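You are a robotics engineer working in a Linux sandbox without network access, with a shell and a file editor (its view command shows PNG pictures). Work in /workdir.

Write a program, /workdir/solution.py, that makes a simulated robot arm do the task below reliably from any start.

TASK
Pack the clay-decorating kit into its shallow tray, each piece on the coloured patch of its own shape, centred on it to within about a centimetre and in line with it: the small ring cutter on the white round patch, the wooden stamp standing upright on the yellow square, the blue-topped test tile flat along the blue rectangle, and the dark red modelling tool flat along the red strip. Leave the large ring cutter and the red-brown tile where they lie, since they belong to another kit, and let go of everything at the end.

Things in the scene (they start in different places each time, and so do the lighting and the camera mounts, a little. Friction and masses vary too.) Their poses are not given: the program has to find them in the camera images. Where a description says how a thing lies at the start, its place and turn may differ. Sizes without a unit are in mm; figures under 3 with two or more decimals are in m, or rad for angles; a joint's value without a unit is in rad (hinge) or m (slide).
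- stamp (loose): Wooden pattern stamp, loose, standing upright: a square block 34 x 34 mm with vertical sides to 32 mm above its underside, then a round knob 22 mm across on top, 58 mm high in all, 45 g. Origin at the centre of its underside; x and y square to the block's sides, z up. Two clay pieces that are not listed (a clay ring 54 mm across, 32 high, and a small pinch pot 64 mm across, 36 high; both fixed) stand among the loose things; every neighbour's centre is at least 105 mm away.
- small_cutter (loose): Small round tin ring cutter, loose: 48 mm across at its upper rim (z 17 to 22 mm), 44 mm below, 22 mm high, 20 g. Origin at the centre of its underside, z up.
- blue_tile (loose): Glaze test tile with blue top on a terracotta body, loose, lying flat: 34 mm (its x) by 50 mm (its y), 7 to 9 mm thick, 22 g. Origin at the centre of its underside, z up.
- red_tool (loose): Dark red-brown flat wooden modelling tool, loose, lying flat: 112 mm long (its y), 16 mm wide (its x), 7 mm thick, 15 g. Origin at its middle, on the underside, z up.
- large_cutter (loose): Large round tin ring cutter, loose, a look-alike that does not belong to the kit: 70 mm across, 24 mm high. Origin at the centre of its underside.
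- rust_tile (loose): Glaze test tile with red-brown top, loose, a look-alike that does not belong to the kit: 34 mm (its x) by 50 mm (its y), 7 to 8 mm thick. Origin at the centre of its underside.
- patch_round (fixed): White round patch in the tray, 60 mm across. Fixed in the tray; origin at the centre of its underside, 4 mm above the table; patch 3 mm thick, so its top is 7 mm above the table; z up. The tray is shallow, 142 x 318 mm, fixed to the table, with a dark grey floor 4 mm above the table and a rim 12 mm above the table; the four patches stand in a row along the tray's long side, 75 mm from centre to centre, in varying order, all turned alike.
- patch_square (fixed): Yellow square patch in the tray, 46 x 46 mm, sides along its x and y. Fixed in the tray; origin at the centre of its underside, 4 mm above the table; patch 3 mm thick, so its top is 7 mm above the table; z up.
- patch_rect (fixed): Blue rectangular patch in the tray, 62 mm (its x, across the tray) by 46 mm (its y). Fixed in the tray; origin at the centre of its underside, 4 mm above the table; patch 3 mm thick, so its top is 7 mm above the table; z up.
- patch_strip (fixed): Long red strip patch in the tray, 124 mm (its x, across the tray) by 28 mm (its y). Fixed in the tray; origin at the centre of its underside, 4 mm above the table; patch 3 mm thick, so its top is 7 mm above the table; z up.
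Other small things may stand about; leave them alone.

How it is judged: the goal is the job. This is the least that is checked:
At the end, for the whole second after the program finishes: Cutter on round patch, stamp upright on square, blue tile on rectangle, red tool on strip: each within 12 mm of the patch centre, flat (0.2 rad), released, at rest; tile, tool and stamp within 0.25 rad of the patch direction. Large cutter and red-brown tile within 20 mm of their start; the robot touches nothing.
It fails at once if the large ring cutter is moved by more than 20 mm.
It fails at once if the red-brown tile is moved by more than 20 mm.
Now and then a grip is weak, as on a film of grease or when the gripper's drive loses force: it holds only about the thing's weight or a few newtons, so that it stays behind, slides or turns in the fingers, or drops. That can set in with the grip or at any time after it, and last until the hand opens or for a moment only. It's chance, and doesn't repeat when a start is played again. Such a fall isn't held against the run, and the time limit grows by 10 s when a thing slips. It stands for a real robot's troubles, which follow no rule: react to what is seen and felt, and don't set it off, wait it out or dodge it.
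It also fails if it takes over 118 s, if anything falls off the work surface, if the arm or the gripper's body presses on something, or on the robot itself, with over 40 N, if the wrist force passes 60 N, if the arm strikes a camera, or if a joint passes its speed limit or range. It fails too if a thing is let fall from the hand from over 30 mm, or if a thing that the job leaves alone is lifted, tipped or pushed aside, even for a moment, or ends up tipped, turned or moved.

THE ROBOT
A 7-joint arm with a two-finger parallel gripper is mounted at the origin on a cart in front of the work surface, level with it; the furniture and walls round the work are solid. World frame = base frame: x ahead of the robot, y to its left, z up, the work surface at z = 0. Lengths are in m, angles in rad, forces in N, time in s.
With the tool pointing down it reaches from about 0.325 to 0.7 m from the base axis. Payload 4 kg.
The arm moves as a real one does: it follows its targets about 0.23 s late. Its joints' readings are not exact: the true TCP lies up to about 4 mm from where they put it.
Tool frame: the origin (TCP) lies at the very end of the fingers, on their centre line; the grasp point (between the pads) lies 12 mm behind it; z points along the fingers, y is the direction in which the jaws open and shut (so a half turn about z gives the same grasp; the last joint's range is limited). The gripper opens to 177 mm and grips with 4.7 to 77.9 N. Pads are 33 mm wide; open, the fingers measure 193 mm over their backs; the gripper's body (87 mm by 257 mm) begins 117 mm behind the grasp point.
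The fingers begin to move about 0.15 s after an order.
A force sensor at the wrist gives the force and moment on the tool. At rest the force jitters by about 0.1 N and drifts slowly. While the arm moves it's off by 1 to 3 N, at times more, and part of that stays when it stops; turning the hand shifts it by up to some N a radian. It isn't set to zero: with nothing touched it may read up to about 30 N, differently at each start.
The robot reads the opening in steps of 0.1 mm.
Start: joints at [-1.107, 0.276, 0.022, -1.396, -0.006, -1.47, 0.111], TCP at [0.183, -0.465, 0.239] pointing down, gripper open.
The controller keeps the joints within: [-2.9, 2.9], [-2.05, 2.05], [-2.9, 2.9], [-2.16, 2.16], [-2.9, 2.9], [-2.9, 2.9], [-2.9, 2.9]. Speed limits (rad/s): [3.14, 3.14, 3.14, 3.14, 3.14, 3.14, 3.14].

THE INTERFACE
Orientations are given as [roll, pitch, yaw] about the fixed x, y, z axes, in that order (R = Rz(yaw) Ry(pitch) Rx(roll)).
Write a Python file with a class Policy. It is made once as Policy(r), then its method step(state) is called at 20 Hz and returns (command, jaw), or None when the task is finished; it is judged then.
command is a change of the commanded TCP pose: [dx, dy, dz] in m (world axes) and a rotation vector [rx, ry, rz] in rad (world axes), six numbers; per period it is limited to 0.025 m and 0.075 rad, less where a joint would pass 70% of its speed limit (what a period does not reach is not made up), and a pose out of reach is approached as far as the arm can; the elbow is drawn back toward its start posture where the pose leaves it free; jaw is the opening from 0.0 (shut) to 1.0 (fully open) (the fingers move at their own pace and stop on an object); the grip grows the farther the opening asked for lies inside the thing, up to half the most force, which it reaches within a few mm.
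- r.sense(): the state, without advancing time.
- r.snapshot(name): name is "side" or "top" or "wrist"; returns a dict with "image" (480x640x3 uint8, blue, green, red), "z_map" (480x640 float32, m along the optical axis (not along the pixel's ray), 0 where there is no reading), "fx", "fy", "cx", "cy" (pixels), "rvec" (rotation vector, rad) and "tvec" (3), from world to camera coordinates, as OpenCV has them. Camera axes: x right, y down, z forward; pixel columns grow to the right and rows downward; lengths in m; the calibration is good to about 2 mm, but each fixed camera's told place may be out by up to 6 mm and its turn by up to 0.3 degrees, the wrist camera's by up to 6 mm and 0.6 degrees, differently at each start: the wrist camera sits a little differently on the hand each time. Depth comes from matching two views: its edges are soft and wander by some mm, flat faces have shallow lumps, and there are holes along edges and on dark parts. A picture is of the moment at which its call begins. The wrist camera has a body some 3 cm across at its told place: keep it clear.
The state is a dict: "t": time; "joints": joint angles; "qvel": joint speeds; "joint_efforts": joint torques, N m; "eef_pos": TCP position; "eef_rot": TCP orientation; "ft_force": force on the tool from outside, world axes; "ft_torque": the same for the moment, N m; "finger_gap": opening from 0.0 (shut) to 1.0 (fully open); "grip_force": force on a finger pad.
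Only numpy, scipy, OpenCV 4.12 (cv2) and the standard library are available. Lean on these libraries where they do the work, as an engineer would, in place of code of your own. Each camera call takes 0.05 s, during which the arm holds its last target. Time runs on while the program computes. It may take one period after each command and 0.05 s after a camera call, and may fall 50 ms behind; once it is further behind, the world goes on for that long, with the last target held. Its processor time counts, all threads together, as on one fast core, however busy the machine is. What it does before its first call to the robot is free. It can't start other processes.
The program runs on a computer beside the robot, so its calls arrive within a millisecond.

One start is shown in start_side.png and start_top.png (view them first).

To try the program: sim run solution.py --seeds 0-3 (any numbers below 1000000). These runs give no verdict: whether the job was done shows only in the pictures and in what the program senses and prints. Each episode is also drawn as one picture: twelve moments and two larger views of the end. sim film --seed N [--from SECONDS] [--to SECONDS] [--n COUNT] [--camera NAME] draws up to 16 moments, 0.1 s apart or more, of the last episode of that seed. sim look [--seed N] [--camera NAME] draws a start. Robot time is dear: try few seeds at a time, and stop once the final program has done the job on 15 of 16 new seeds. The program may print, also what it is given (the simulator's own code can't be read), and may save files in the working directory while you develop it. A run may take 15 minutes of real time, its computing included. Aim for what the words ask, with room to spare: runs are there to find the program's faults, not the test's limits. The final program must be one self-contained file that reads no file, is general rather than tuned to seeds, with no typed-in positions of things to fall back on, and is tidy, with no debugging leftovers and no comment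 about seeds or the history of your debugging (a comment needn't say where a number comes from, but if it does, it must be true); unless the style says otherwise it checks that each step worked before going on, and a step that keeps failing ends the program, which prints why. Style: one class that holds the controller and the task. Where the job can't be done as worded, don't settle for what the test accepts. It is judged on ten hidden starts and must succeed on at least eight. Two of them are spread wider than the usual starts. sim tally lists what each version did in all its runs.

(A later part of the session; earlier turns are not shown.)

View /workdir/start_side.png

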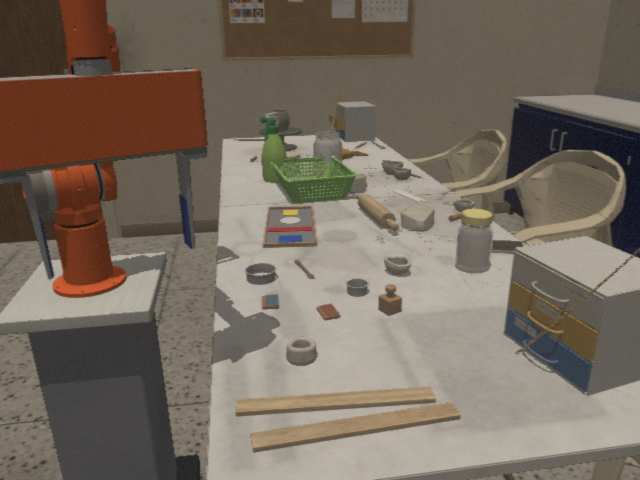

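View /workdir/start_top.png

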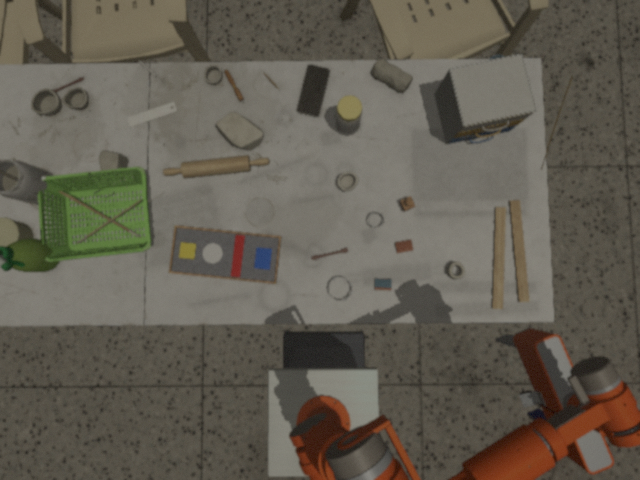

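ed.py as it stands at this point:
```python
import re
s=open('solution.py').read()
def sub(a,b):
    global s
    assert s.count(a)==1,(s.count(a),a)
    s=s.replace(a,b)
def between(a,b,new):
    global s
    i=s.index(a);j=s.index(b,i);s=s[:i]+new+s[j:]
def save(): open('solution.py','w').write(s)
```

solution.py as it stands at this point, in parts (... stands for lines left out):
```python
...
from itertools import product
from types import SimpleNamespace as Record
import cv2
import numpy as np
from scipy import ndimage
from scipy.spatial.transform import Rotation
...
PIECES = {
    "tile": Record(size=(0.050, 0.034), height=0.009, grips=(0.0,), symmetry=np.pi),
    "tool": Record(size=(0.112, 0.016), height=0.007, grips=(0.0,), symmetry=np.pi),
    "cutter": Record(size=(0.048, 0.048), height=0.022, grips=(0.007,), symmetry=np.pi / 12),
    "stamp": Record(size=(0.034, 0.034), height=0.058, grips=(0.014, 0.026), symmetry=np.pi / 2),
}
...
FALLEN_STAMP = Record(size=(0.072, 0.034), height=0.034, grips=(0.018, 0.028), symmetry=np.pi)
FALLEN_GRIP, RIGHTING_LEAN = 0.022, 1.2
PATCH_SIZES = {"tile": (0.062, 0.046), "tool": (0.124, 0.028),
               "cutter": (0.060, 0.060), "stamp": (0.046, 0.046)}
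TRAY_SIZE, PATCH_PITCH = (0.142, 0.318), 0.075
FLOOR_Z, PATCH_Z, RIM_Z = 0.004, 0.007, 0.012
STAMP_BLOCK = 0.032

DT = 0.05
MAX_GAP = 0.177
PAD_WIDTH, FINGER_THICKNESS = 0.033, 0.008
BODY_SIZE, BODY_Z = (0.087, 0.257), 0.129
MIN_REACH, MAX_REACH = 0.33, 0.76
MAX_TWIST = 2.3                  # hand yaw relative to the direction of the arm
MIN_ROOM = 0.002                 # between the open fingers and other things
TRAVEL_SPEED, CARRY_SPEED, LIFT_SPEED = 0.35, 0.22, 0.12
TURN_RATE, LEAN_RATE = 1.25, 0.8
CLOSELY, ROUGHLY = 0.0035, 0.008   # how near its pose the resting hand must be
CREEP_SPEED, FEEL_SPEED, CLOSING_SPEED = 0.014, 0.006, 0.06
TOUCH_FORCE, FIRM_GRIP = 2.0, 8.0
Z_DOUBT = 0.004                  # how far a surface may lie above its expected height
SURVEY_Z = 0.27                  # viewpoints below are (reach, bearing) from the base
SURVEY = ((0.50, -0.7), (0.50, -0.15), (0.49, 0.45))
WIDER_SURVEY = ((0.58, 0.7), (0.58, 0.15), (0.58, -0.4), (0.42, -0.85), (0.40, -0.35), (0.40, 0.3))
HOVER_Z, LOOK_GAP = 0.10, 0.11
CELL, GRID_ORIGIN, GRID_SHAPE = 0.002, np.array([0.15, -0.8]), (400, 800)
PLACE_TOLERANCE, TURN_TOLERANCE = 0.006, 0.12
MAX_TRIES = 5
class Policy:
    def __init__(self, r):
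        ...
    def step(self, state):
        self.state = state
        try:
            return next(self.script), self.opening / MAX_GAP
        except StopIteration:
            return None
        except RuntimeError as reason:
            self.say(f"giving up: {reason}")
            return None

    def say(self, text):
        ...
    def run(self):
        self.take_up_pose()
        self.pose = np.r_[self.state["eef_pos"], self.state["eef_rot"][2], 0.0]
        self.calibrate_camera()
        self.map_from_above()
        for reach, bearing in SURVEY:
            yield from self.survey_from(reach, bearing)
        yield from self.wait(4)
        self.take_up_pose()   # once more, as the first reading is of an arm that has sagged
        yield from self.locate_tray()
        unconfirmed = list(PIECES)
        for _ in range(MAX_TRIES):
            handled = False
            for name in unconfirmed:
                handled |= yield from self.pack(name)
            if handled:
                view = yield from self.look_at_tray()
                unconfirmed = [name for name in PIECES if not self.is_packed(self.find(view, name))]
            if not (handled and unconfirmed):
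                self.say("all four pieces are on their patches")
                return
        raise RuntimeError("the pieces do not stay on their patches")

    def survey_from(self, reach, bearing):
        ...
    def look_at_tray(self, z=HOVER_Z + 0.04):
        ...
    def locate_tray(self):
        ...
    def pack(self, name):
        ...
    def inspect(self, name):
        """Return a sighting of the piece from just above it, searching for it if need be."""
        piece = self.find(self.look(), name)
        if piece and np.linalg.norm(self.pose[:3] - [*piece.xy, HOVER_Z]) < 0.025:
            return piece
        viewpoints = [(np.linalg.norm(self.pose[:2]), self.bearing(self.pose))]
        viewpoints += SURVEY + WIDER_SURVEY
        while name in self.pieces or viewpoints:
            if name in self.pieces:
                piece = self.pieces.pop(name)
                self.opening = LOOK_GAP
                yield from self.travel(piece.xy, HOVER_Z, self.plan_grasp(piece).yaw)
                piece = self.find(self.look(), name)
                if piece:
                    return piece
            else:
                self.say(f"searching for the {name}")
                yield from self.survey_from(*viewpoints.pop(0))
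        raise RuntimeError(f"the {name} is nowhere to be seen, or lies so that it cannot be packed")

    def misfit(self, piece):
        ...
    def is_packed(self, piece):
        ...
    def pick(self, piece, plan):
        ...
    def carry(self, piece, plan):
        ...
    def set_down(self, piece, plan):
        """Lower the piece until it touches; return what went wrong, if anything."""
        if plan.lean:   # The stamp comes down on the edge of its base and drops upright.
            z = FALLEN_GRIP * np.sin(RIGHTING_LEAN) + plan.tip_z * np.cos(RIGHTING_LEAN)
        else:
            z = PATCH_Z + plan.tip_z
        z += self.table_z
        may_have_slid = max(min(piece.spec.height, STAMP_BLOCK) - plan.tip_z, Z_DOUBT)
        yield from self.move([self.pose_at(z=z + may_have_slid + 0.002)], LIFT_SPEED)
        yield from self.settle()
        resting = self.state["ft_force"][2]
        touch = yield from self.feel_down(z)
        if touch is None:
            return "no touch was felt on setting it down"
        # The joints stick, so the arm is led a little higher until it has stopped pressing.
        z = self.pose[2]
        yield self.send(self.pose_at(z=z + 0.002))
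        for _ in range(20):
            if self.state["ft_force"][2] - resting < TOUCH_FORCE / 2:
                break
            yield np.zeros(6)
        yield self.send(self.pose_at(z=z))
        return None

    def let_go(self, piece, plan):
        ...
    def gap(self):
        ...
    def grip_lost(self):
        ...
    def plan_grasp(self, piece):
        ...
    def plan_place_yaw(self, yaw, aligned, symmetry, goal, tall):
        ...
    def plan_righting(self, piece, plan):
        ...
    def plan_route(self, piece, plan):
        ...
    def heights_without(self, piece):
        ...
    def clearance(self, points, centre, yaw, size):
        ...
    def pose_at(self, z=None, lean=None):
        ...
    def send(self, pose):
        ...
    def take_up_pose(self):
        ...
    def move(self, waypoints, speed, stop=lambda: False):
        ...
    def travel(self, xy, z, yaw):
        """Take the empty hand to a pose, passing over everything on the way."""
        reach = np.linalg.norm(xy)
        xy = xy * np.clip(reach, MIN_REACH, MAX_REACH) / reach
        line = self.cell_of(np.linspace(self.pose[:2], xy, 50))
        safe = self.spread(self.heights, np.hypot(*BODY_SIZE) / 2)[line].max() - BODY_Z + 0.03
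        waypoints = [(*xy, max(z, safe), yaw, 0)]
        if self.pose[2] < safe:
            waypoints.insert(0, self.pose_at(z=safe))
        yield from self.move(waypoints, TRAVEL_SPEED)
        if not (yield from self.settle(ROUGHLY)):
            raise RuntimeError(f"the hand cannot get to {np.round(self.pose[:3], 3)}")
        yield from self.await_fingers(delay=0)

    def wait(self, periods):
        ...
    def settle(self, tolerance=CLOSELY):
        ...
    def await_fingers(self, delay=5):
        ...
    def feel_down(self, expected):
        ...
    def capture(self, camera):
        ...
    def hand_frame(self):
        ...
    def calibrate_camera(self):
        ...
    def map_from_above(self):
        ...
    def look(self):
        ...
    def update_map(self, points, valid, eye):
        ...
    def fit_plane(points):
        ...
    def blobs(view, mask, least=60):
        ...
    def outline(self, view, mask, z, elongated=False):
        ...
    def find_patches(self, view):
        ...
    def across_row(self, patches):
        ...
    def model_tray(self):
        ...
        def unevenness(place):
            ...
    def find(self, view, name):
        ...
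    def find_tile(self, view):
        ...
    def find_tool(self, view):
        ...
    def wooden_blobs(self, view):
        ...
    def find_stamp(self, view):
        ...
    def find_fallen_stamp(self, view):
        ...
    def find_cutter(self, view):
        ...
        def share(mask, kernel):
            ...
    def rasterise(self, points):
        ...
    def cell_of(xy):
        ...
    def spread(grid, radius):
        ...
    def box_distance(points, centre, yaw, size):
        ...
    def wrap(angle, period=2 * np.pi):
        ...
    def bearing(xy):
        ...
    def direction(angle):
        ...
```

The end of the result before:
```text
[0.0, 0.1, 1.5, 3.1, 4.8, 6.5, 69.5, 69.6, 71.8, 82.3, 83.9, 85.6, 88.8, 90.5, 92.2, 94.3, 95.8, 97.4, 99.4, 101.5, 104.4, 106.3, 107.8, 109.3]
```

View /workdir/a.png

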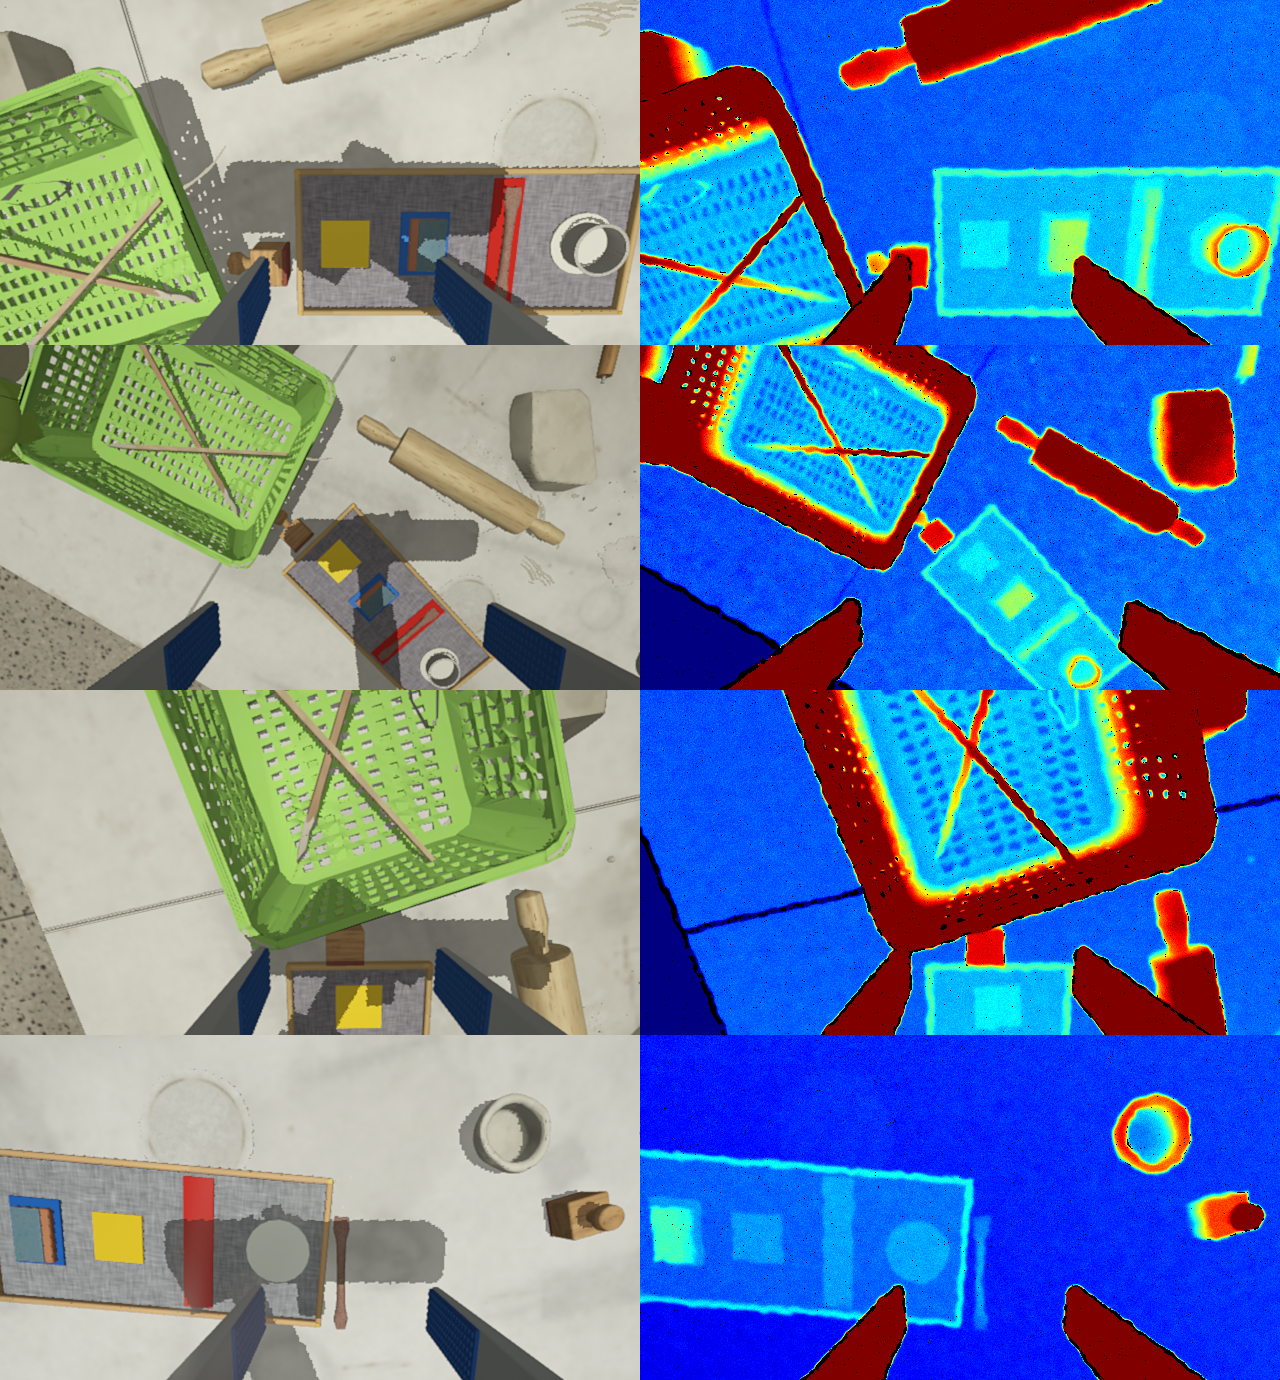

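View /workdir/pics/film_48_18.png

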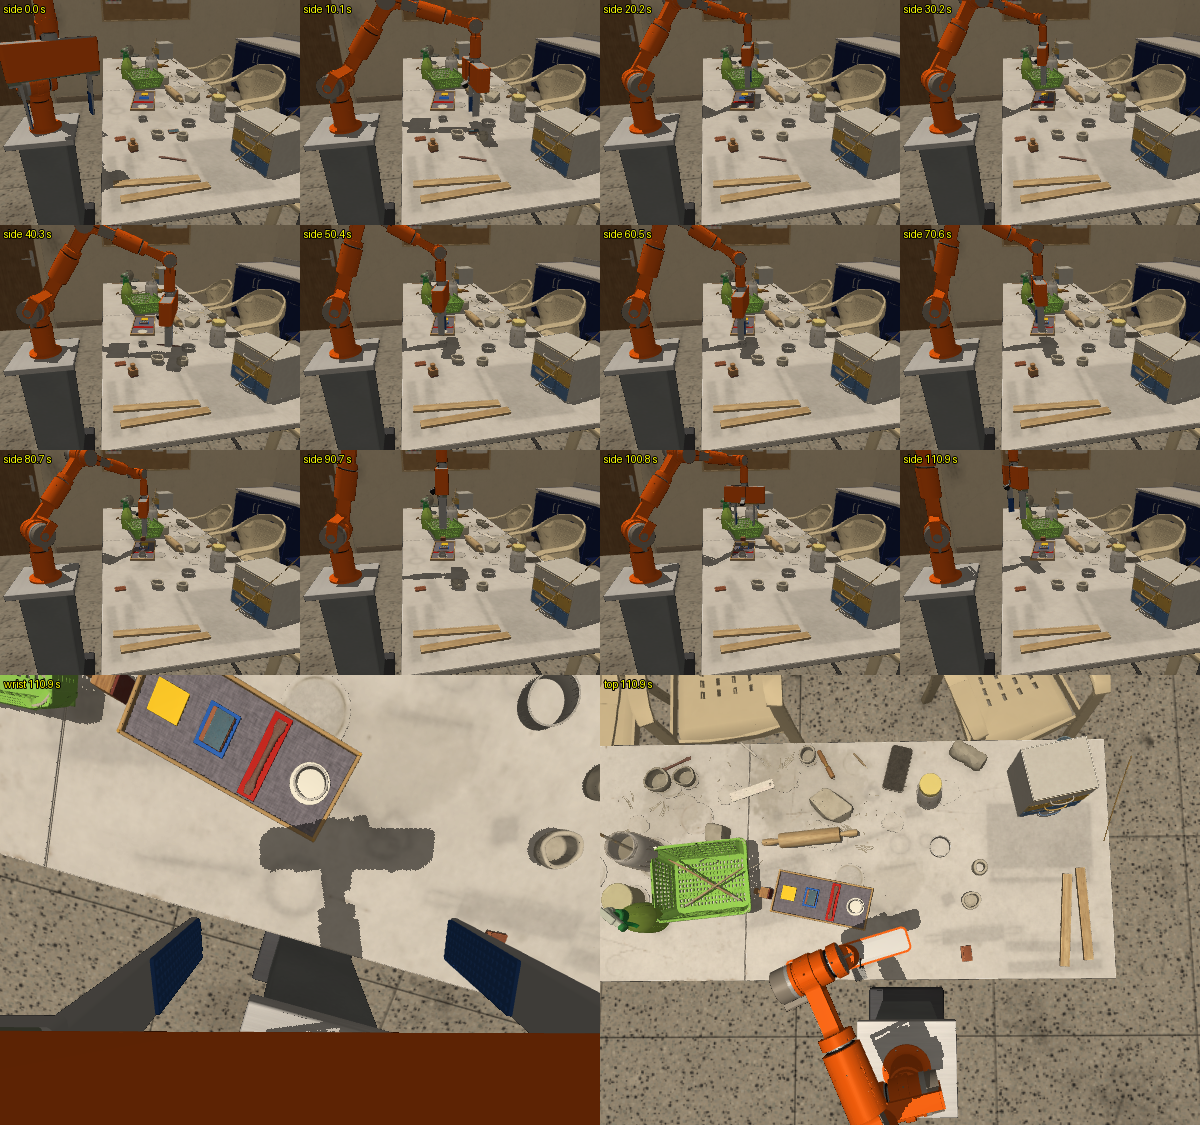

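```bash
cd /workdir; cat > e9.py <<'E'
from ed import *
sub('''                piece = self.pieces.pop(name)
                self.opening = LOOK_GAP
                yield from self.travel(piece.xy, HOVER_Z, self.plan_grasp(piece).yaw)
                piece = self.find(self.look(), name)
                if piece:
                    return piece
''','''                known = self.pieces.pop(name)
                yaw = self.plan_grasp(known).yaw
                self.opening = LOOK_GAP
                for back in (0.0, CAMERA_AHEAD):   # the hand over it, else the camera over it
                    yield from self.travel(known.xy - back * self.direction(yaw), HOVER_Z, yaw)
                    piece = self.find(self.look(), name)
                    if piece:
                        return piece
''')
sub("MIN_REACH, MAX_REACH =","CAMERA_AHEAD = 0.075             # wrist camera from the fingers' centre line\nMIN_REACH, MAX_REACH =")
sub('''        safe = self.spread(self.heights, np.hypot(*BODY_SIZE) / 2)[line].max() - BODY_Z + 0.03
''','''        under_body = self.spread(self.heights, np.hypot(*BODY_SIZE) / 2)[line].max()
        under_fingers = self.spread(self.heights, self.opening / 2 + 0.02)[line].max()
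        safe = max(under_body - BODY_Z, under_fingers) + 0.025
''')
save()
E
python3 e9.py; awk 'length>100' solution.py; sim run solution.py --seeds 100-107
```

```text
seed 100: ran (73.99 s, 1.24 s of it while the program computed)
  peaks (forces smoothed over 0.04 s; joint_speed as a share of its limit): {'wrist_N': 8.47, 'joint_speed': 0.39}
  printed:
      21.3 s  tile packed, 1.7 mm and 0.01 rad off
      35.9 s  tool packed, 1.7 mm and 0.00 rad off
      52.2 s  cutter packed, 1.0 mm and 0.00 rad off
      58.0 s  stamp: the grip is only 3.0 N
      71.5 s  stamp packed, 3.0 mm and 0.00 rad off
      72.6 s  all four pieces are on their patches
seed 101: ran (71.54 s, 1.19 s of it while the program computed)
  peaks (forces smoothed over 0.04 s; joint_speed as a share of its limit): {'wrist_N': 21.27, 'joint_speed': 0.49}
  printed:
      23.5 s  tile packed, 1.3 mm and 0.02 rad off
      38.8 s  tool packed, 1.0 mm and 0.00 rad off
      54.5 s  cutter packed, 0.9 mm and 0.00 rad off
      69.0 s  stamp packed, 1.7 mm and 0.00 rad off
      70.1 s  all four pieces are on their patches
seed 102: ran (67.06 s, 1.31 s of it while the program computed)
  peaks (forces smoothed over 0.04 s; joint_speed as a share of its limit): {'wrist_N': 10.02, 'joint_speed': 0.39}
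  printed:
      21.5 s  tile packed, 2.0 mm and 0.00 rad off
      35.9 s  tool packed, 1.4 mm and 0.00 rad off
      50.0 s  cutter packed, 1.6 mm and 0.00 rad off
      64.5 s  stamp packed, 1.2 mm and 0.03 rad off
      65.6 s  all four pieces are on their patches
seed 103: ran (72.03 s, 1.27 s of it while the program computed)
  peaks (forces smoothed over 0.04 s; joint_speed as a share of its limit): {'wrist_N': 17.75, 'joint_speed': 0.54}
  printed:
      21.5 s  tile packed, 2.5 mm and 0.00 rad off
      37.1 s  tool packed, 1.6 mm and 0.00 rad off
      50.6 s  cutter packed, 2.2 mm and 0.00 rad off
      55.6 s  stamp: the grip is only 7.2 N
      69.5 s  stamp packed, 1.6 mm and 0.00 rad off
      70.6 s  all four pieces are on their patches
seed 104: ran (67.77 s, 1.22 s of it while the program computed)
  peaks (forces smoothed over 0.04 s; joint_speed as a share of its limit): {'wrist_N': 13.32, 'joint_speed': 0.38}
  printed:
      22.1 s  tile packed, 1.3 mm and 0.01 rad off
      36.8 s  tool packed, 3.3 mm and 0.01 rad off
      49.2 s  cutter packed, 2.2 mm and 0.00 rad off
      65.0 s  stamp packed, 3.3 mm and 0.03 rad off
      66.3 s  all four pieces are on their patches
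seed 105: ran (71.95 s, 1.25 s of it while the program computed)
  peaks (forces smoothed over 0.04 s; joint_speed as a share of its limit): {'wrist_N': 10.44, 'joint_speed': 0.36}
  printed:
      20.1 s  tile packed, 4.0 mm and 0.01 rad off
      36.0 s  tool packed, 1.4 mm and 0.00 rad off
      51.1 s  cutter packed, 1.4 mm and 0.00 rad off
      56.0 s  stamp: the grip is only 2.4 N
      69.3 s  stamp packed, 2.8 mm and 0.03 rad off
      70.5 s  all four pieces are on their patches
seed 106: ran (80.98 s, 1.38 s of it while the program computed)
  peaks (forces smoothed over 0.04 s; joint_speed as a share of its limit): {'wrist_N': 14.9, 'joint_speed': 0.48}
  printed:
      24.1 s  tile packed, 3.4 mm and 0.00 rad off
      38.5 s  tool packed, 2.3 mm and 0.00 rad off
      51.2 s  cutter packed, 2.0 mm and 0.00 rad off
      78.2 s  stamp packed, 3.6 mm and 0.00 rad off
      79.5 s  all four pieces are on their patches
seed 107: ran (68.36 s, 1.26 s of it while the program computed)
  peaks (forces smoothed over 0.04 s; joint_speed as a share of its limit): {'wrist_N': 8.19, 'joint_speed': 0.26}
  printed:
      20.0 s  tile packed, 3.5 mm and 0.00 rad off
      35.2 s  tool packed, 3.2 mm and 0.01 rad off
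      52.2 s  cutter packed, 2.4 mm and 0.00 rad off
      65.7 s  stamp packed, 3.4 mm and 0.03 rad off
      66.9 s  all four pieces are on their patches
seed 100 drawn, picture: /workdir/pics/film_56_100.png
seed 101 drawn, picture: /workdir/pics/film_56_101.png
seed 102 drawn, picture: /workdir/pics/film_56_102.png
seed 103 drawn, picture: /workdir/pics/film_56_103.png
seed 104 drawn, picture: /workdir/pics/film_56_104.png
seed 105 drawn, picture: /workdir/pics/film_56_105.png
seed 106 drawn, picture: /workdir/pics/film_56_106.png
seed 107 drawn, picture: /workdir/pics/film_56_107.png
8 run
```

```bash
cd /workdir; rm d/r_*; cat solution.py hook.py > dev.py; sim run dev.py --seeds 101,106 | cut -c1-150; cat > t3.py <<'E'
import pickle,glob,numpy as np
for f in sorted(glob.glob('d/r_*')):
    sn,log=pickle.load(open(f,'rb'));print(f)
    for i in range(1,len(log)):
        st,p,o=log[i];o0=log[i-1][2]
        if (o>o0 and o0<.045) or (o<o0 and o0<.07 and log[i-2][2]==o0) : print('%.1f'%st['t'],'open' if o>o0 else 'close',np.round((st['eef_pos']-p[:3])*1e3,1),'+0.5s',np.round((log[i+10][0]['eef_pos']-p[:3])*1e3,1)[:2])
    f=np.array([st['ft_force'][2] for st,_,_ in log]);f-=np.median(f)
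    print([(round(log[i][0]['t'],2),int(f[i])) for i in np.where(abs(f)>9)[0]])
    print([(round(st['t'],2),np.round((st['eef_pos']-p[:3])*1e3,1).tolist()) for st,p,o in log if 4.3<st['t']<5.3][::2])
E
python3 t3.py
```

```text
seed 101: ran (71.09 s, 1.19 s of it while the program computed)
  peaks (forces smoothed over 0.04 s; joint_speed as a share of its limit): {'wrist_N': 5.8, 'joint_speed': 0.49}
  printed:
       8.8 s  pick tile [ 0.509 -0.224] yaw 1.03 base 0.0 plan z 0.000 room 0.067 w 0.034 lean 0.0
      13.1 s    gap 33.6 force 39.2 z -2.0
      17.9 s    over patch gap 33.6 force 38.9 z 51.0
      20.7 s    down z 5.5 expected 7.0
      22.7 s  tile packed, 3.5 mm and 0.00 rad off
      25.3 s  pick tool [ 0.386 -0.252] yaw 1.58 base 0.0 plan z 0.000 room 0.042 w 0.016 lean 0.0
      29.4 s    gap 13.5 force 38.8 z -1.2
      33.4 s    over patch gap 13.5 force 38.8 z 53.8
      36.2 s    down z 5.8 expected 7.0
      38.3 s  tool packed, 1.8 mm and 0.00 rad off
      40.7 s  pick cutter [ 0.622 -0.306] yaw 0.00 base 0.0 plan z 0.007 room 0.034 w 0.048 lean 0.0
      43.7 s    gap 43.3 force 38.9 z 4.8
      49.1 s    over patch gap 43.3 force 38.9 z 60.7
      52.3 s    down z 12.2 expected 14.0
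      54.2 s  cutter packed, 1.8 mm and 0.00 rad off
      56.7 s  pick stamp [ 0.427 -0.08 ] yaw 0.11 base 0.0 plan z 0.014 room 1.000 w 0.034 lean 0.0
      59.5 s    gap 33.8 force 38.9 z 12.1
      63.2 s    over patch gap 33.8 force 26.4 z 65.4
      66.5 s    down z 18.4 expected 21.0
      68.4 s  stamp packed, 1.4 mm and 0.00 rad off
      69.6 s  all four pieces are on their patches
    d/r_1799221887327.pkl
seed 106: ran (71.6 s, 1.4 s of it while the program computed)
  peaks (forces smoothed over 0.04 s; joint_speed as a share of its limit): {'wrist_N': 17.53, 'joint_speed': 0.48}
  printed:
       9.1 s  pick tile [ 0.688 -0.19 ] yaw 1.36 base 0.0 plan z 0.000 room 1.000 w 0.034 lean 0.0
      14.3 s    gap 33.6 force 39.6 z -2.4
      18.7 s    over patch gap 33.6 force 38.9 z 37.7
      22.1 s    down z 4.7 expected 7.0
      24.1 s  tile packed, 0.1 mm and 0.02 rad off
      27.4 s  pick tool [ 0.543 -0.069] yaw 1.84 base 0.0 plan z 0.000 room 0.057 w 0.016 lean 0.0
      31.2 s    gap 13.6 force 39.6 z -2.1
      33.9 s    over patch gap 13.5 force 38.9 z 30.1
      36.3 s    down z 5.3 expected 7.0
      38.4 s  tool packed, 0.7 mm and 0.01 rad off
      40.0 s  pick cutter [ 0.649 -0.058] yaw 0.00 base 0.0 plan z 0.007 room 1.000 w 0.048 lean 0.0
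      43.1 s    gap 43.8 force 39.0 z 4.7
      46.2 s    over patch gap 43.8 force 38.9 z 39.3
      50.5 s    down z 5.5 expected 14.0
      52.4 s  cutter packed, 1.9 mm and 0.00 rad off
      55.1 s  pick stamp [ 0.52  -0.354] yaw 2.98 base 0.0 plan z 0.014 room 0.050 w 0.034 lean 0.0
      58.0 s    gap 33.9 force 38.5 z 11.2
      63.4 s    over patch gap 33.9 force 38.5 z 64.8
      66.8 s    down z 18.2 expected 21.0
      68.8 s  stamp packed, 0.4 mm and 0.02 rad off
      70.1 s  all four pieces are on their patches
    d/r_1799221900686.pkl
seed 101 drawn, picture: /workdir/pics/film_58_101.png
seed 106 drawn, picture: /workdir/pics/film_58_106.png
2 run
d/r_1799221887327.pkl
12.4 close [-0.9  3.3 -0.6] +0.5s [-1.1  3.3]
20.7 open [-0.7 -1.4 -0.3] +0.5s [ 0.3 -0.9]
22.0 open [ 0.4 -0.9 -5. ] +0.5s [ 0.3 -0.9]
28.7 close [ 0.4 -0.8 -0.6] +0.5s [ 0.5 -0.1]
36.2 open [ 0.3 -0.8 -0.2] +0.5s [ 0.3 -0.9]
37.5 open [ 0.9 -1.1 -6. ] +0.5s [ 0.4 -0.8]
42.9 close [-0.2 -2.3  0.6] +0.5s [ 0.3 -0.8]
52.3 open [-0.7 -2.  -0.5] +0.5s [ 0.1 -1.1]
58.8 close [ 0.6 -0.8  0.3] +0.5s [ 0.4 -0.4]
66.5 open [-0.3 -1.5 -0.9] +0.5s [-0.2 -1.4]
67.7 open [ 0.8 -0.5 -4.4] +0.5s [ 0.4 -0.9]
[]
[(4.34, [8.5, -57.1, 3.4]), (4.44, [2.7, -26.4, 3.5]), (4.54, [-0.8, -11.4, 3.5]), (4.64, [-2.4, -3.6, 3.6]), (4.74, [-2.4, -2.1, 3.6]), (4.98, [-0.6, -5.3, 3.6]), (5.08, [-0.5, -5.9, 3.6]), (5.18, [-0.1, -4.9, 6.7]), (5.28, [5.5, -8.1, 21.4])]
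d/r_1799221900686.pkl
13.6 close [ 0.  -0.  -0.6] +0.5s [-0.5  0.2]
22.1 open [-0.1  0.1 -0.7] +0.5s [0. 5.]
23.4 open [ 0.5 -1.6 -7.6] +0.5s [-0.2  0.1]
30.4 close [-0.1  0.  -0.6] +0.5s [-0.8 -1.1]
36.3 open [-0.1  0.1 -0.4] +0.5s [-0.4 -0.1]
37.6 open [ 0.6 -0.5 -6.5] +0.5s [-0.2  0.2]
42.3 close [0.  0.1 0. ] +0.5s [-0.1 -0.1]
50.5 open [-1.6 -0.6 -0.4] +0.5s [-0.5 -0.1]
57.3 close [ 0.  -0.1  0. ] +0.5s [-0.2  0.1]
66.8 open [-0.9 -0.4 -0.5] +0.5s [-0.5 -0.3]
68.1 open [-0.1  0.6 -5.6] +0.5s [-0.2  0. ]
[(14.08, 9), (21.48, 9), (21.53, 9), (22.18, 10), (22.23, 11), (22.28, 14), (22.33, 15), (22.38, 14), (22.43, 14), (22.48, 14), (22.53, 14), (22.58, 14), (22.63, 12), (22.68, 9), (30.62, 12), (30.68, 15), (30.73, 14), (30.77, 14), (30.82, 14), (30.88, 15), (30.93, 15), (30.98, 16), (31.02, 17), (31.07, 17), (31.12, 17), (31.18, 17), (31.23, 17), (31.27, 17), (31.32, 16), (31.38, 13)]
[(4.31, [12.3, -71.7, 3.6]), (4.41, [4.8, -40.7, 3.5]), (4.51, [0.8, -17.9, 3.5]), (4.61, [-2.0, -6.3, 3.6]), (4.71, [-2.5, -2.6, 3.6]), (4.81, [-2.2, -2.0, 3.6]), (5.04, [-0.3, -6.0, 3.6]), (5.14, [-1.1, -5.3, 4.1]), (5.24, [-4.6, -8.3, 11.8])]
```

```bash
cd /workdir; cat > e10.py <<'E'
from ed import *
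between("        for reach, bearing in SURVEY:\n","        yield from self.locate_tray()",'''        # The arm starts a little off its commanded pose; the survey's stops show by how much.
        offsets = []
        for reach, bearing in SURVEY:
            yield from self.survey_from(reach, bearing)
            offsets.append(self.state["eef_pos"] - self.pose[:3])
        self.take_up_pose()
        self.sent_pos = self.pose[:3] + np.median(offsets, axis=0)
''')
sub('''N"
        return None

    def carry''','''N"
        # The jaws centre the piece between them, but not along the pads.
        along = (self.state["eef_pos"][:2] - piece.xy) @ self.direction(plan.yaw)
        plan.goal = plan.goal + along * self.direction(plan.place_yaw)
        return None

    def carry''')
sub("        yield self.send(self.pose_at(z=z))\n        return None","        yield self.send(self.pose_at(z=z + 0.001))\n        return None")
save()
E
python3 e10.py; sim run solution.py --seeds 200-207
```

```text
seed 200: ran (63.83 s, 0.98 s of it while the program computed)
  peaks (forces smoothed over 0.04 s; joint_speed as a share of its limit): {'wrist_N': 14.35, 'joint_speed': 0.42}
  printed:
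      20.9 s  tile packed, 1.5 mm and 0.00 rad off
      35.7 s  tool packed, 1.1 mm and 0.01 rad off
      47.9 s  cutter packed, 1.0 mm and 0.00 rad off
      61.2 s  stamp packed, 0.6 mm and 0.00 rad off
      62.4 s  all four pieces are on their patches
seed 201: ran (68.35 s, 0.9 s of it while the program computed)
  peaks (forces smoothed over 0.04 s; joint_speed as a share of its limit): {'wrist_N': 14.61, 'joint_speed': 0.4}
  printed:
      23.5 s  tile packed, 1.0 mm and 0.00 rad off
      39.0 s  tool packed, 0.6 mm and 0.01 rad off
      53.0 s  cutter packed, 0.7 mm and 0.00 rad off
      65.8 s  stamp packed, 0.9 mm and 0.06 rad off
      66.9 s  all four pieces are on their patches
seed 202: ran (68.07 s, 1.07 s of it while the program computed)
  peaks (forces smoothed over 0.04 s; joint_speed as a share of its limit): {'wrist_N': 11.89, 'joint_speed': 0.34}
  printed:
      24.4 s  tile packed, 2.1 mm and 0.00 rad off
      38.3 s  tool packed, 0.9 mm and 0.00 rad off
      52.8 s  cutter packed, 0.7 mm and 0.00 rad off
      65.6 s  stamp packed, 1.1 mm and 0.11 rad off
      66.6 s  all four pieces are on their patches
seed 203: ran (71.72 s, 1.07 s of it while the program computed)
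  peaks (forces smoothed over 0.04 s; joint_speed as a share of its limit): {'wrist_N': 8.93, 'joint_speed': 0.58}
  printed:
      21.1 s  tile packed, 1.3 mm and 0.00 rad off
      35.8 s  tool packed, 0.9 mm and 0.00 rad off
      52.5 s  cutter packed, 0.7 mm and 0.00 rad off
      69.0 s  stamp packed, 0.4 mm and 0.00 rad off
      70.3 s  all four pieces are on their patches
seed 204: ran (69.29 s, 1.09 s of it while the program computed)
  peaks (forces smoothed over 0.04 s; joint_speed as a share of its limit): {'wrist_N': 13.45, 'joint_speed': 0.39}
  printed:
      22.1 s  tile packed, 0.9 mm and 0.00 rad off
      37.9 s  tool packed, 0.7 mm and 0.01 rad off
      52.2 s  cutter packed, 0.8 mm and 0.00 rad off
      66.6 s  stamp packed, 1.1 mm and 0.00 rad off
      67.9 s  all four pieces are on their patches
seed 205: ran (65.21 s, 1.21 s of it while the program computed)
  peaks (forces smoothed over 0.04 s; joint_speed as a share of its limit): {'wrist_N': 13.04, 'joint_speed': 0.34}
  printed:
      21.5 s  tile packed, 2.0 mm and 0.00 rad off
      34.2 s  tool packed, 0.6 mm and 0.01 rad off
      48.1 s  cutter packed, 1.4 mm and 0.00 rad off
      62.5 s  stamp packed, 0.7 mm and 0.00 rad off
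      63.8 s  all four pieces are on their patches
seed 206: ran (69.33 s, 1.23 s of it while the program computed)
  peaks (forces smoothed over 0.04 s; joint_speed as a share of its limit): {'wrist_N': 13.36, 'joint_speed': 0.53}
  printed:
      21.3 s  tile packed, 1.3 mm and 0.00 rad off
      38.5 s  tool packed, 1.2 mm and 0.00 rad off
      52.8 s  cutter packed, 0.8 mm and 0.00 rad off
      66.7 s  stamp packed, 0.7 mm and 0.05 rad off
      67.9 s  all four pieces are on their patches
seed 207: ran (71.68 s, 1.27 s of it while the program computed)
  peaks (forces smoothed over 0.04 s; joint_speed as a share of its limit): {'wrist_N': 8.83, 'joint_speed': 0.37}
  printed:
      22.1 s  tile packed, 0.8 mm and 0.00 rad off
      36.6 s  tool packed, 0.7 mm and 0.00 rad off
      42.1 s  cutter: the grip is only 1.8 N
      55.3 s  cutter packed, 1.0 mm and 0.00 rad off
      69.1 s  stamp packed, 0.8 mm and 0.09 rad off
      70.2 s  all four pieces are on their patches
seed 200 drawn, picture: /workdir/pics/film_66_200.png
seed 201 drawn, picture: /workdir/pics/film_66_201.png
seed 202 drawn, picture: /workdir/pics/film_66_202.png
seed 203 drawn, picture: /workdir/pics/film_66_203.png
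seed 204 drawn, picture: /workdir/pics/film_66_204.png
seed 205 drawn, picture: /workdir/pics/film_66_205.png
seed 206 drawn, picture: /workdir/pics/film_66_206.png
seed 207 drawn, picture: /workdir/pics/film_66_207.png
8 run
```

View /workdir/pics/film_66_202.png

```bash
cd /workdir; sim run solution.py --seeds 208-215
```

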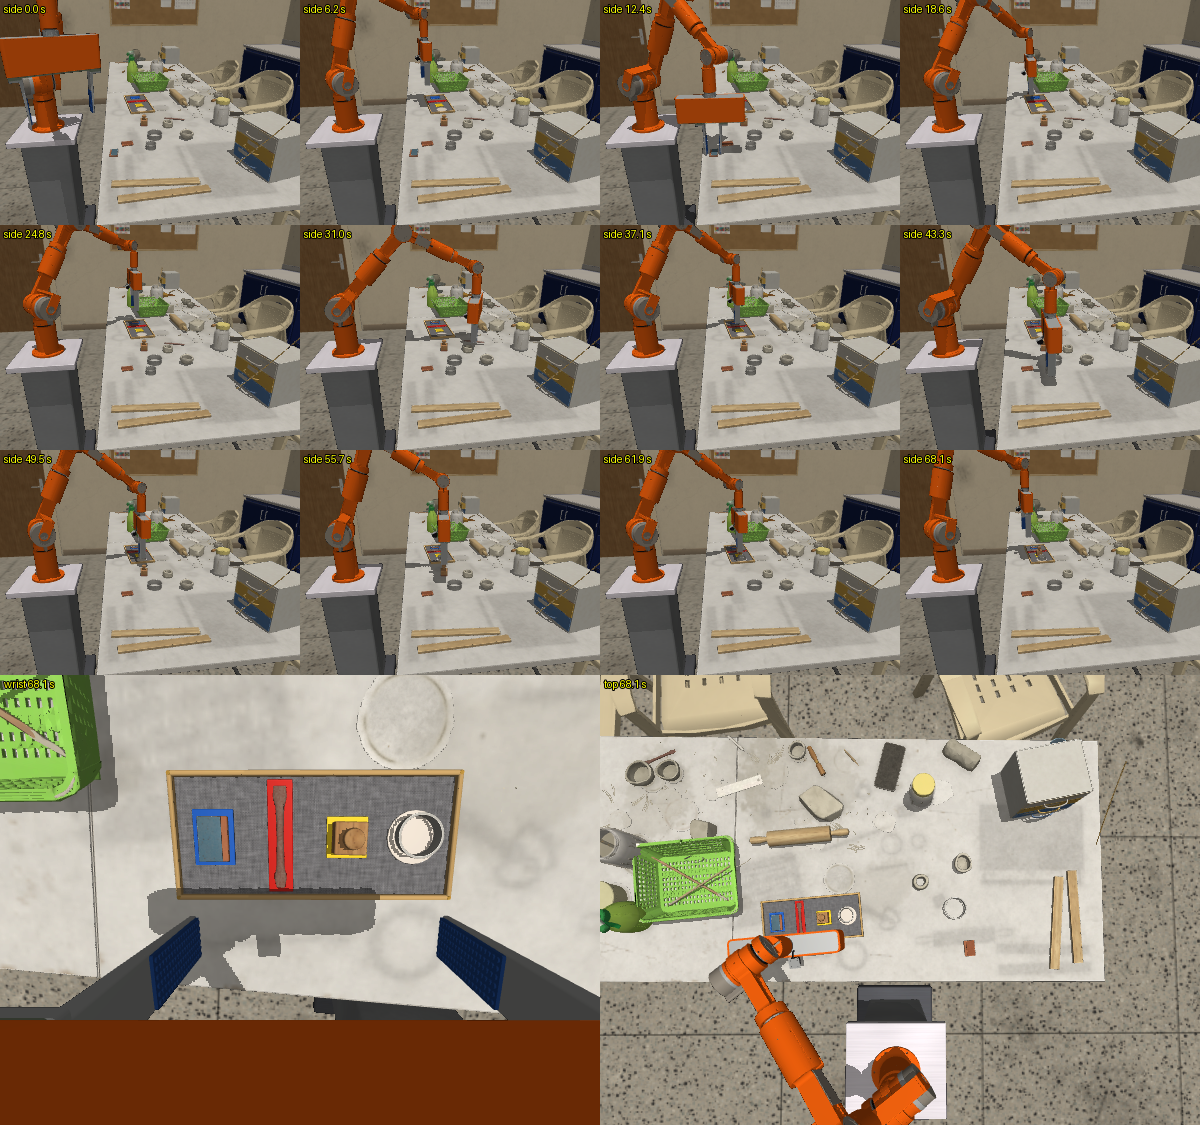

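```text
seed 208: ran (69.46 s, 1.16 s of it while the program computed)
  peaks (forces smoothed over 0.04 s; joint_speed as a share of its limit): {'wrist_N': 9.47, 'joint_speed': 0.28}
  printed:
      20.9 s  tile packed, 1.8 mm and 0.00 rad off
      35.7 s  tool packed, 1.4 mm and 0.01 rad off
      50.1 s  cutter packed, 1.0 mm and 0.00 rad off
      64.7 s  stamp: no touch was felt on setting it down
      66.7 s  stamp packed, 1.0 mm and 0.00 rad off
      68.0 s  all four pieces are on their patches
seed 209: ran (72.75 s, 1.25 s of it while the program computed)
  peaks (forces smoothed over 0.04 s; joint_speed as a share of its limit): {'wrist_N': 14.33, 'joint_speed': 0.37}
  printed:
      20.7 s  tile packed, 0.8 mm and 0.00 rad off
      35.9 s  tool packed, 1.6 mm and 0.01 rad off
      43.0 s  cutter: it slipped from the fingers
      56.2 s  cutter packed, 1.3 mm and 0.00 rad off
      70.1 s  stamp packed, 2.0 mm and 0.00 rad off
      71.3 s  all four pieces are on their patches
seed 210: ran (63.97 s, 1.12 s of it while the program computed)
  peaks (forces smoothed over 0.04 s; joint_speed as a share of its limit): {'wrist_N': 13.31, 'joint_speed': 0.54}
  printed:
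      20.4 s  tile packed, 1.5 mm and 0.00 rad off
      33.6 s  tool packed, 0.7 mm and 0.00 rad off
      46.9 s  cutter packed, 1.1 mm and 0.00 rad off
      61.2 s  stamp packed, 0.4 mm and 0.00 rad off
      62.6 s  all four pieces are on their patches
seed 211: ran (64.14 s, 1.19 s of it while the program computed)
  peaks (forces smoothed over 0.04 s; joint_speed as a share of its limit): {'wrist_N': 8.84, 'joint_speed': 0.59}
  printed:
      19.9 s  tile packed, 0.6 mm and 0.00 rad off
      35.3 s  tool packed, 1.2 mm and 0.00 rad off
      47.6 s  cutter packed, 0.5 mm and 0.00 rad off
      61.6 s  stamp packed, 0.1 mm and 0.00 rad off
      62.7 s  all four pieces are on their patches
seed 212: ran (68.42 s, 1.07 s of it while the program computed)
  peaks (forces smoothed over 0.04 s; joint_speed as a share of its limit): {'wrist_N': 13.45, 'joint_speed': 0.41}
  printed:
      23.5 s  tile packed, 1.3 mm and 0.00 rad off
      37.8 s  tool packed, 1.4 mm and 0.00 rad off
      52.6 s  cutter packed, 0.2 mm and 0.00 rad off
      65.9 s  stamp packed, 0.5 mm and 0.00 rad off
      67.0 s  all four pieces are on their patches
seed 213: ran (71.24 s, 0.99 s of it while the program computed)
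  peaks (forces smoothed over 0.04 s; joint_speed as a share of its limit): {'wrist_N': 14.96, 'joint_speed': 0.49}
  printed:
      23.5 s  tile packed, 1.2 mm and 0.01 rad off
      39.5 s  tool packed, 0.7 mm and 0.00 rad off
      54.3 s  cutter packed, 0.7 mm and 0.00 rad off
      67.7 s  stamp packed, 0.3 mm and 0.00 rad off
      69.8 s  all four pieces are on their patches
seed 214: ran (67.33 s, 1.08 s of it while the program computed)
  peaks (forces smoothed over 0.04 s; joint_speed as a share of its limit): {'wrist_N': 11.56, 'joint_speed': 0.28}
  printed:
      23.4 s  tile packed, 1.4 mm and 0.00 rad off
      37.7 s  tool packed, 1.3 mm and 0.00 rad off
      50.2 s  cutter packed, 1.1 mm and 0.00 rad off
      64.6 s  stamp packed, 1.2 mm and 0.02 rad off
      65.9 s  all four pieces are on their patches
seed 215: ran (62.34 s, 0.99 s of it while the program computed)
  peaks (forces smoothed over 0.04 s; joint_speed as a share of its limit): {'wrist_N': 14.77, 'joint_speed': 0.55}
  printed:
      20.4 s  tile packed, 0.4 mm and 0.01 rad off
      33.2 s  tool packed, 0.6 mm and 0.01 rad off
      46.2 s  cutter packed, 0.8 mm and 0.00 rad off
      59.8 s  stamp packed, 1.2 mm and 0.00 rad off
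      60.9 s  all four pieces are on their patches
seed 208 drawn, picture: /workdir/pics/film_74_208.png
seed 209 drawn, picture: /workdir/pics/film_74_209.png
seed 210 drawn, picture: /workdir/pics/film_74_210.png
seed 211 drawn, picture: /workdir/pics/film_74_211.png
seed 212 drawn, picture: /workdir/pics/film_74_212.png
seed 213 drawn, picture: /workdir/pics/film_74_213.png
seed 214 drawn, picture: /workdir/pics/film_74_214.png
seed 215 drawn, picture: /workdir/pics/film_74_215.png
8 run
```

```bash
cd /workdir; python3 - <<'E'
import cv2,glob,numpy as np
fs=sorted(glob.glob('pics/film_*_2[01][0-9].png'),key=lambda f:f[-7:]);A=[];B=[]
for f in fs:
    im=cv2.imread(f);a=im[740:950,120:520].copy();cv2.putText(a,f[-7:-4],(2,16),0,.6,(0,0,255),2);A.append(a)
    s,e=im[95:190,100:230],im[545:640,1000:1130]
    B.append(cv2.resize(np.dstack([cv2.cvtColor(x,6) for x in (e,e,s)]),None,fx=3,fy=3,interpolation=cv2.INTER_CUBIC))
for n,L in(('a',A),('b',B)): cv2.imwrite(n+'.png',np.vstack([np.hstack(L[i:i+4]) for i in range(0,16,4)]))
E
sim tally | tail -20; grep -n -i -e seed -e 'open(' -e debug solution.py; python3 -m pyflakes solution.py 2>/dev/null; wc -l solution.py
```

View /workdir/a.png

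View /workdir/b.png

```text
versions 1-2: 9 runs
version 3, cap2.py: 2 runs, on seeds 3-4; peak wrist force 11 N, highest fall 0 mm, largest shift of a thing to be left alone 0 mm
version 4, dev.py: 3 runs, on seeds 0-2; peak wrist force 13 N, highest fall 0 mm, largest shift of a thing to be left alone 0 mm
version 5, dev.py: 4 runs, on seeds 0-3; peak wrist force 21 N, highest fall 0 mm, largest shift of a thing to be left alone 0 mm
version 6, dev.py: 6 runs, on seeds 4-9; peak wrist force 11 N, highest fall 0 mm, largest shift of a thing to be left alone 0 mm
version 7, devi.py: 6 runs, on seeds 10-15; peak wrist force 18 N, highest fall 30 mm, largest shift of a thing to be left alone 0 mm
version 8, devi.py: 6 runs, on seeds 12-17; peak wrist force 3 N, highest fall 0 mm, largest shift of a thing to be left alone 0 mm
version 9, devi.py: 4 runs, on seeds 12-15; peak wrist force 7 N, highest fall 32 mm, largest shift of a thing to be left alone 0 mm
version 10, devi.py: 4 runs, on seeds 18-21; peak wrist force 3 N, highest fall 0 mm, largest shift of a thing to be left alone 0 mm
version 11, devi.py: 4 runs, on seeds 18-21; peak wrist force 16 N, highest fall 36 mm, largest shift of a thing to be left alone 0 mm
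version 12, solution.py: 8 runs, on seeds 100-107; peak wrist force 21 N, highest fall 0 mm, largest shift of a thing to be left alone 0 mm
version 13, dev.py: 2 runs, on seeds 101,106; peak wrist force 18 N, highest fall 0 mm, largest shift of a thing to be left alone 0 mm
version 14, solution.py as it stands: 16 runs, on seeds 200-215; peak wrist force 15 N, highest fall 12 mm, largest shift of a thing to be left alone 0 mm
811 solution.py
```

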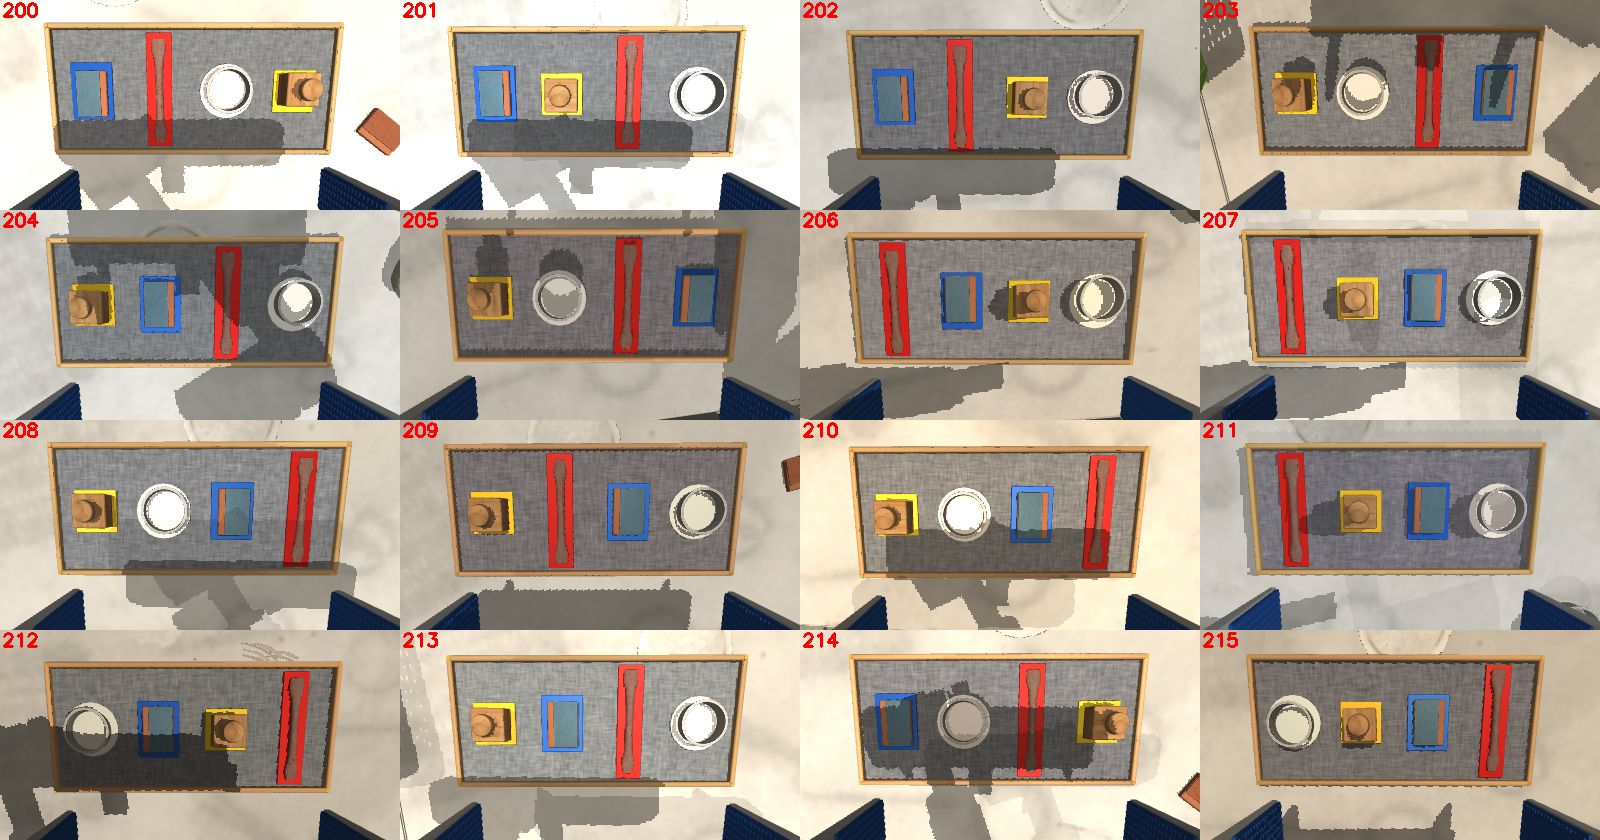

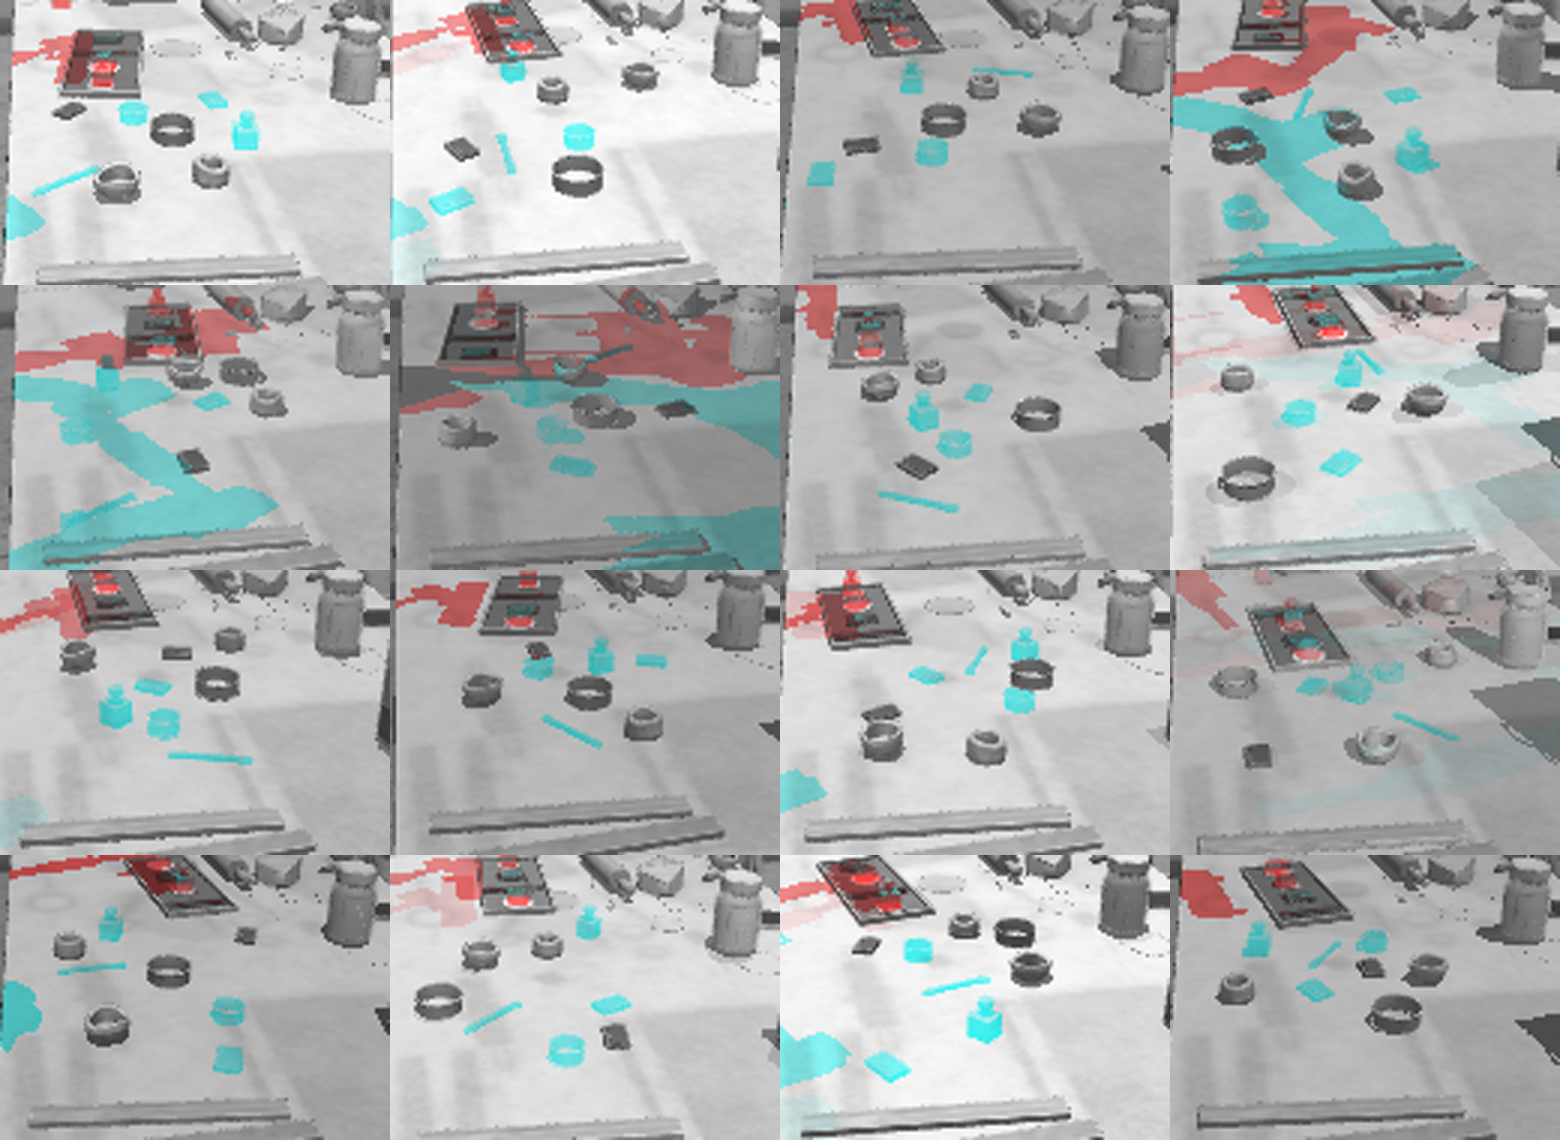

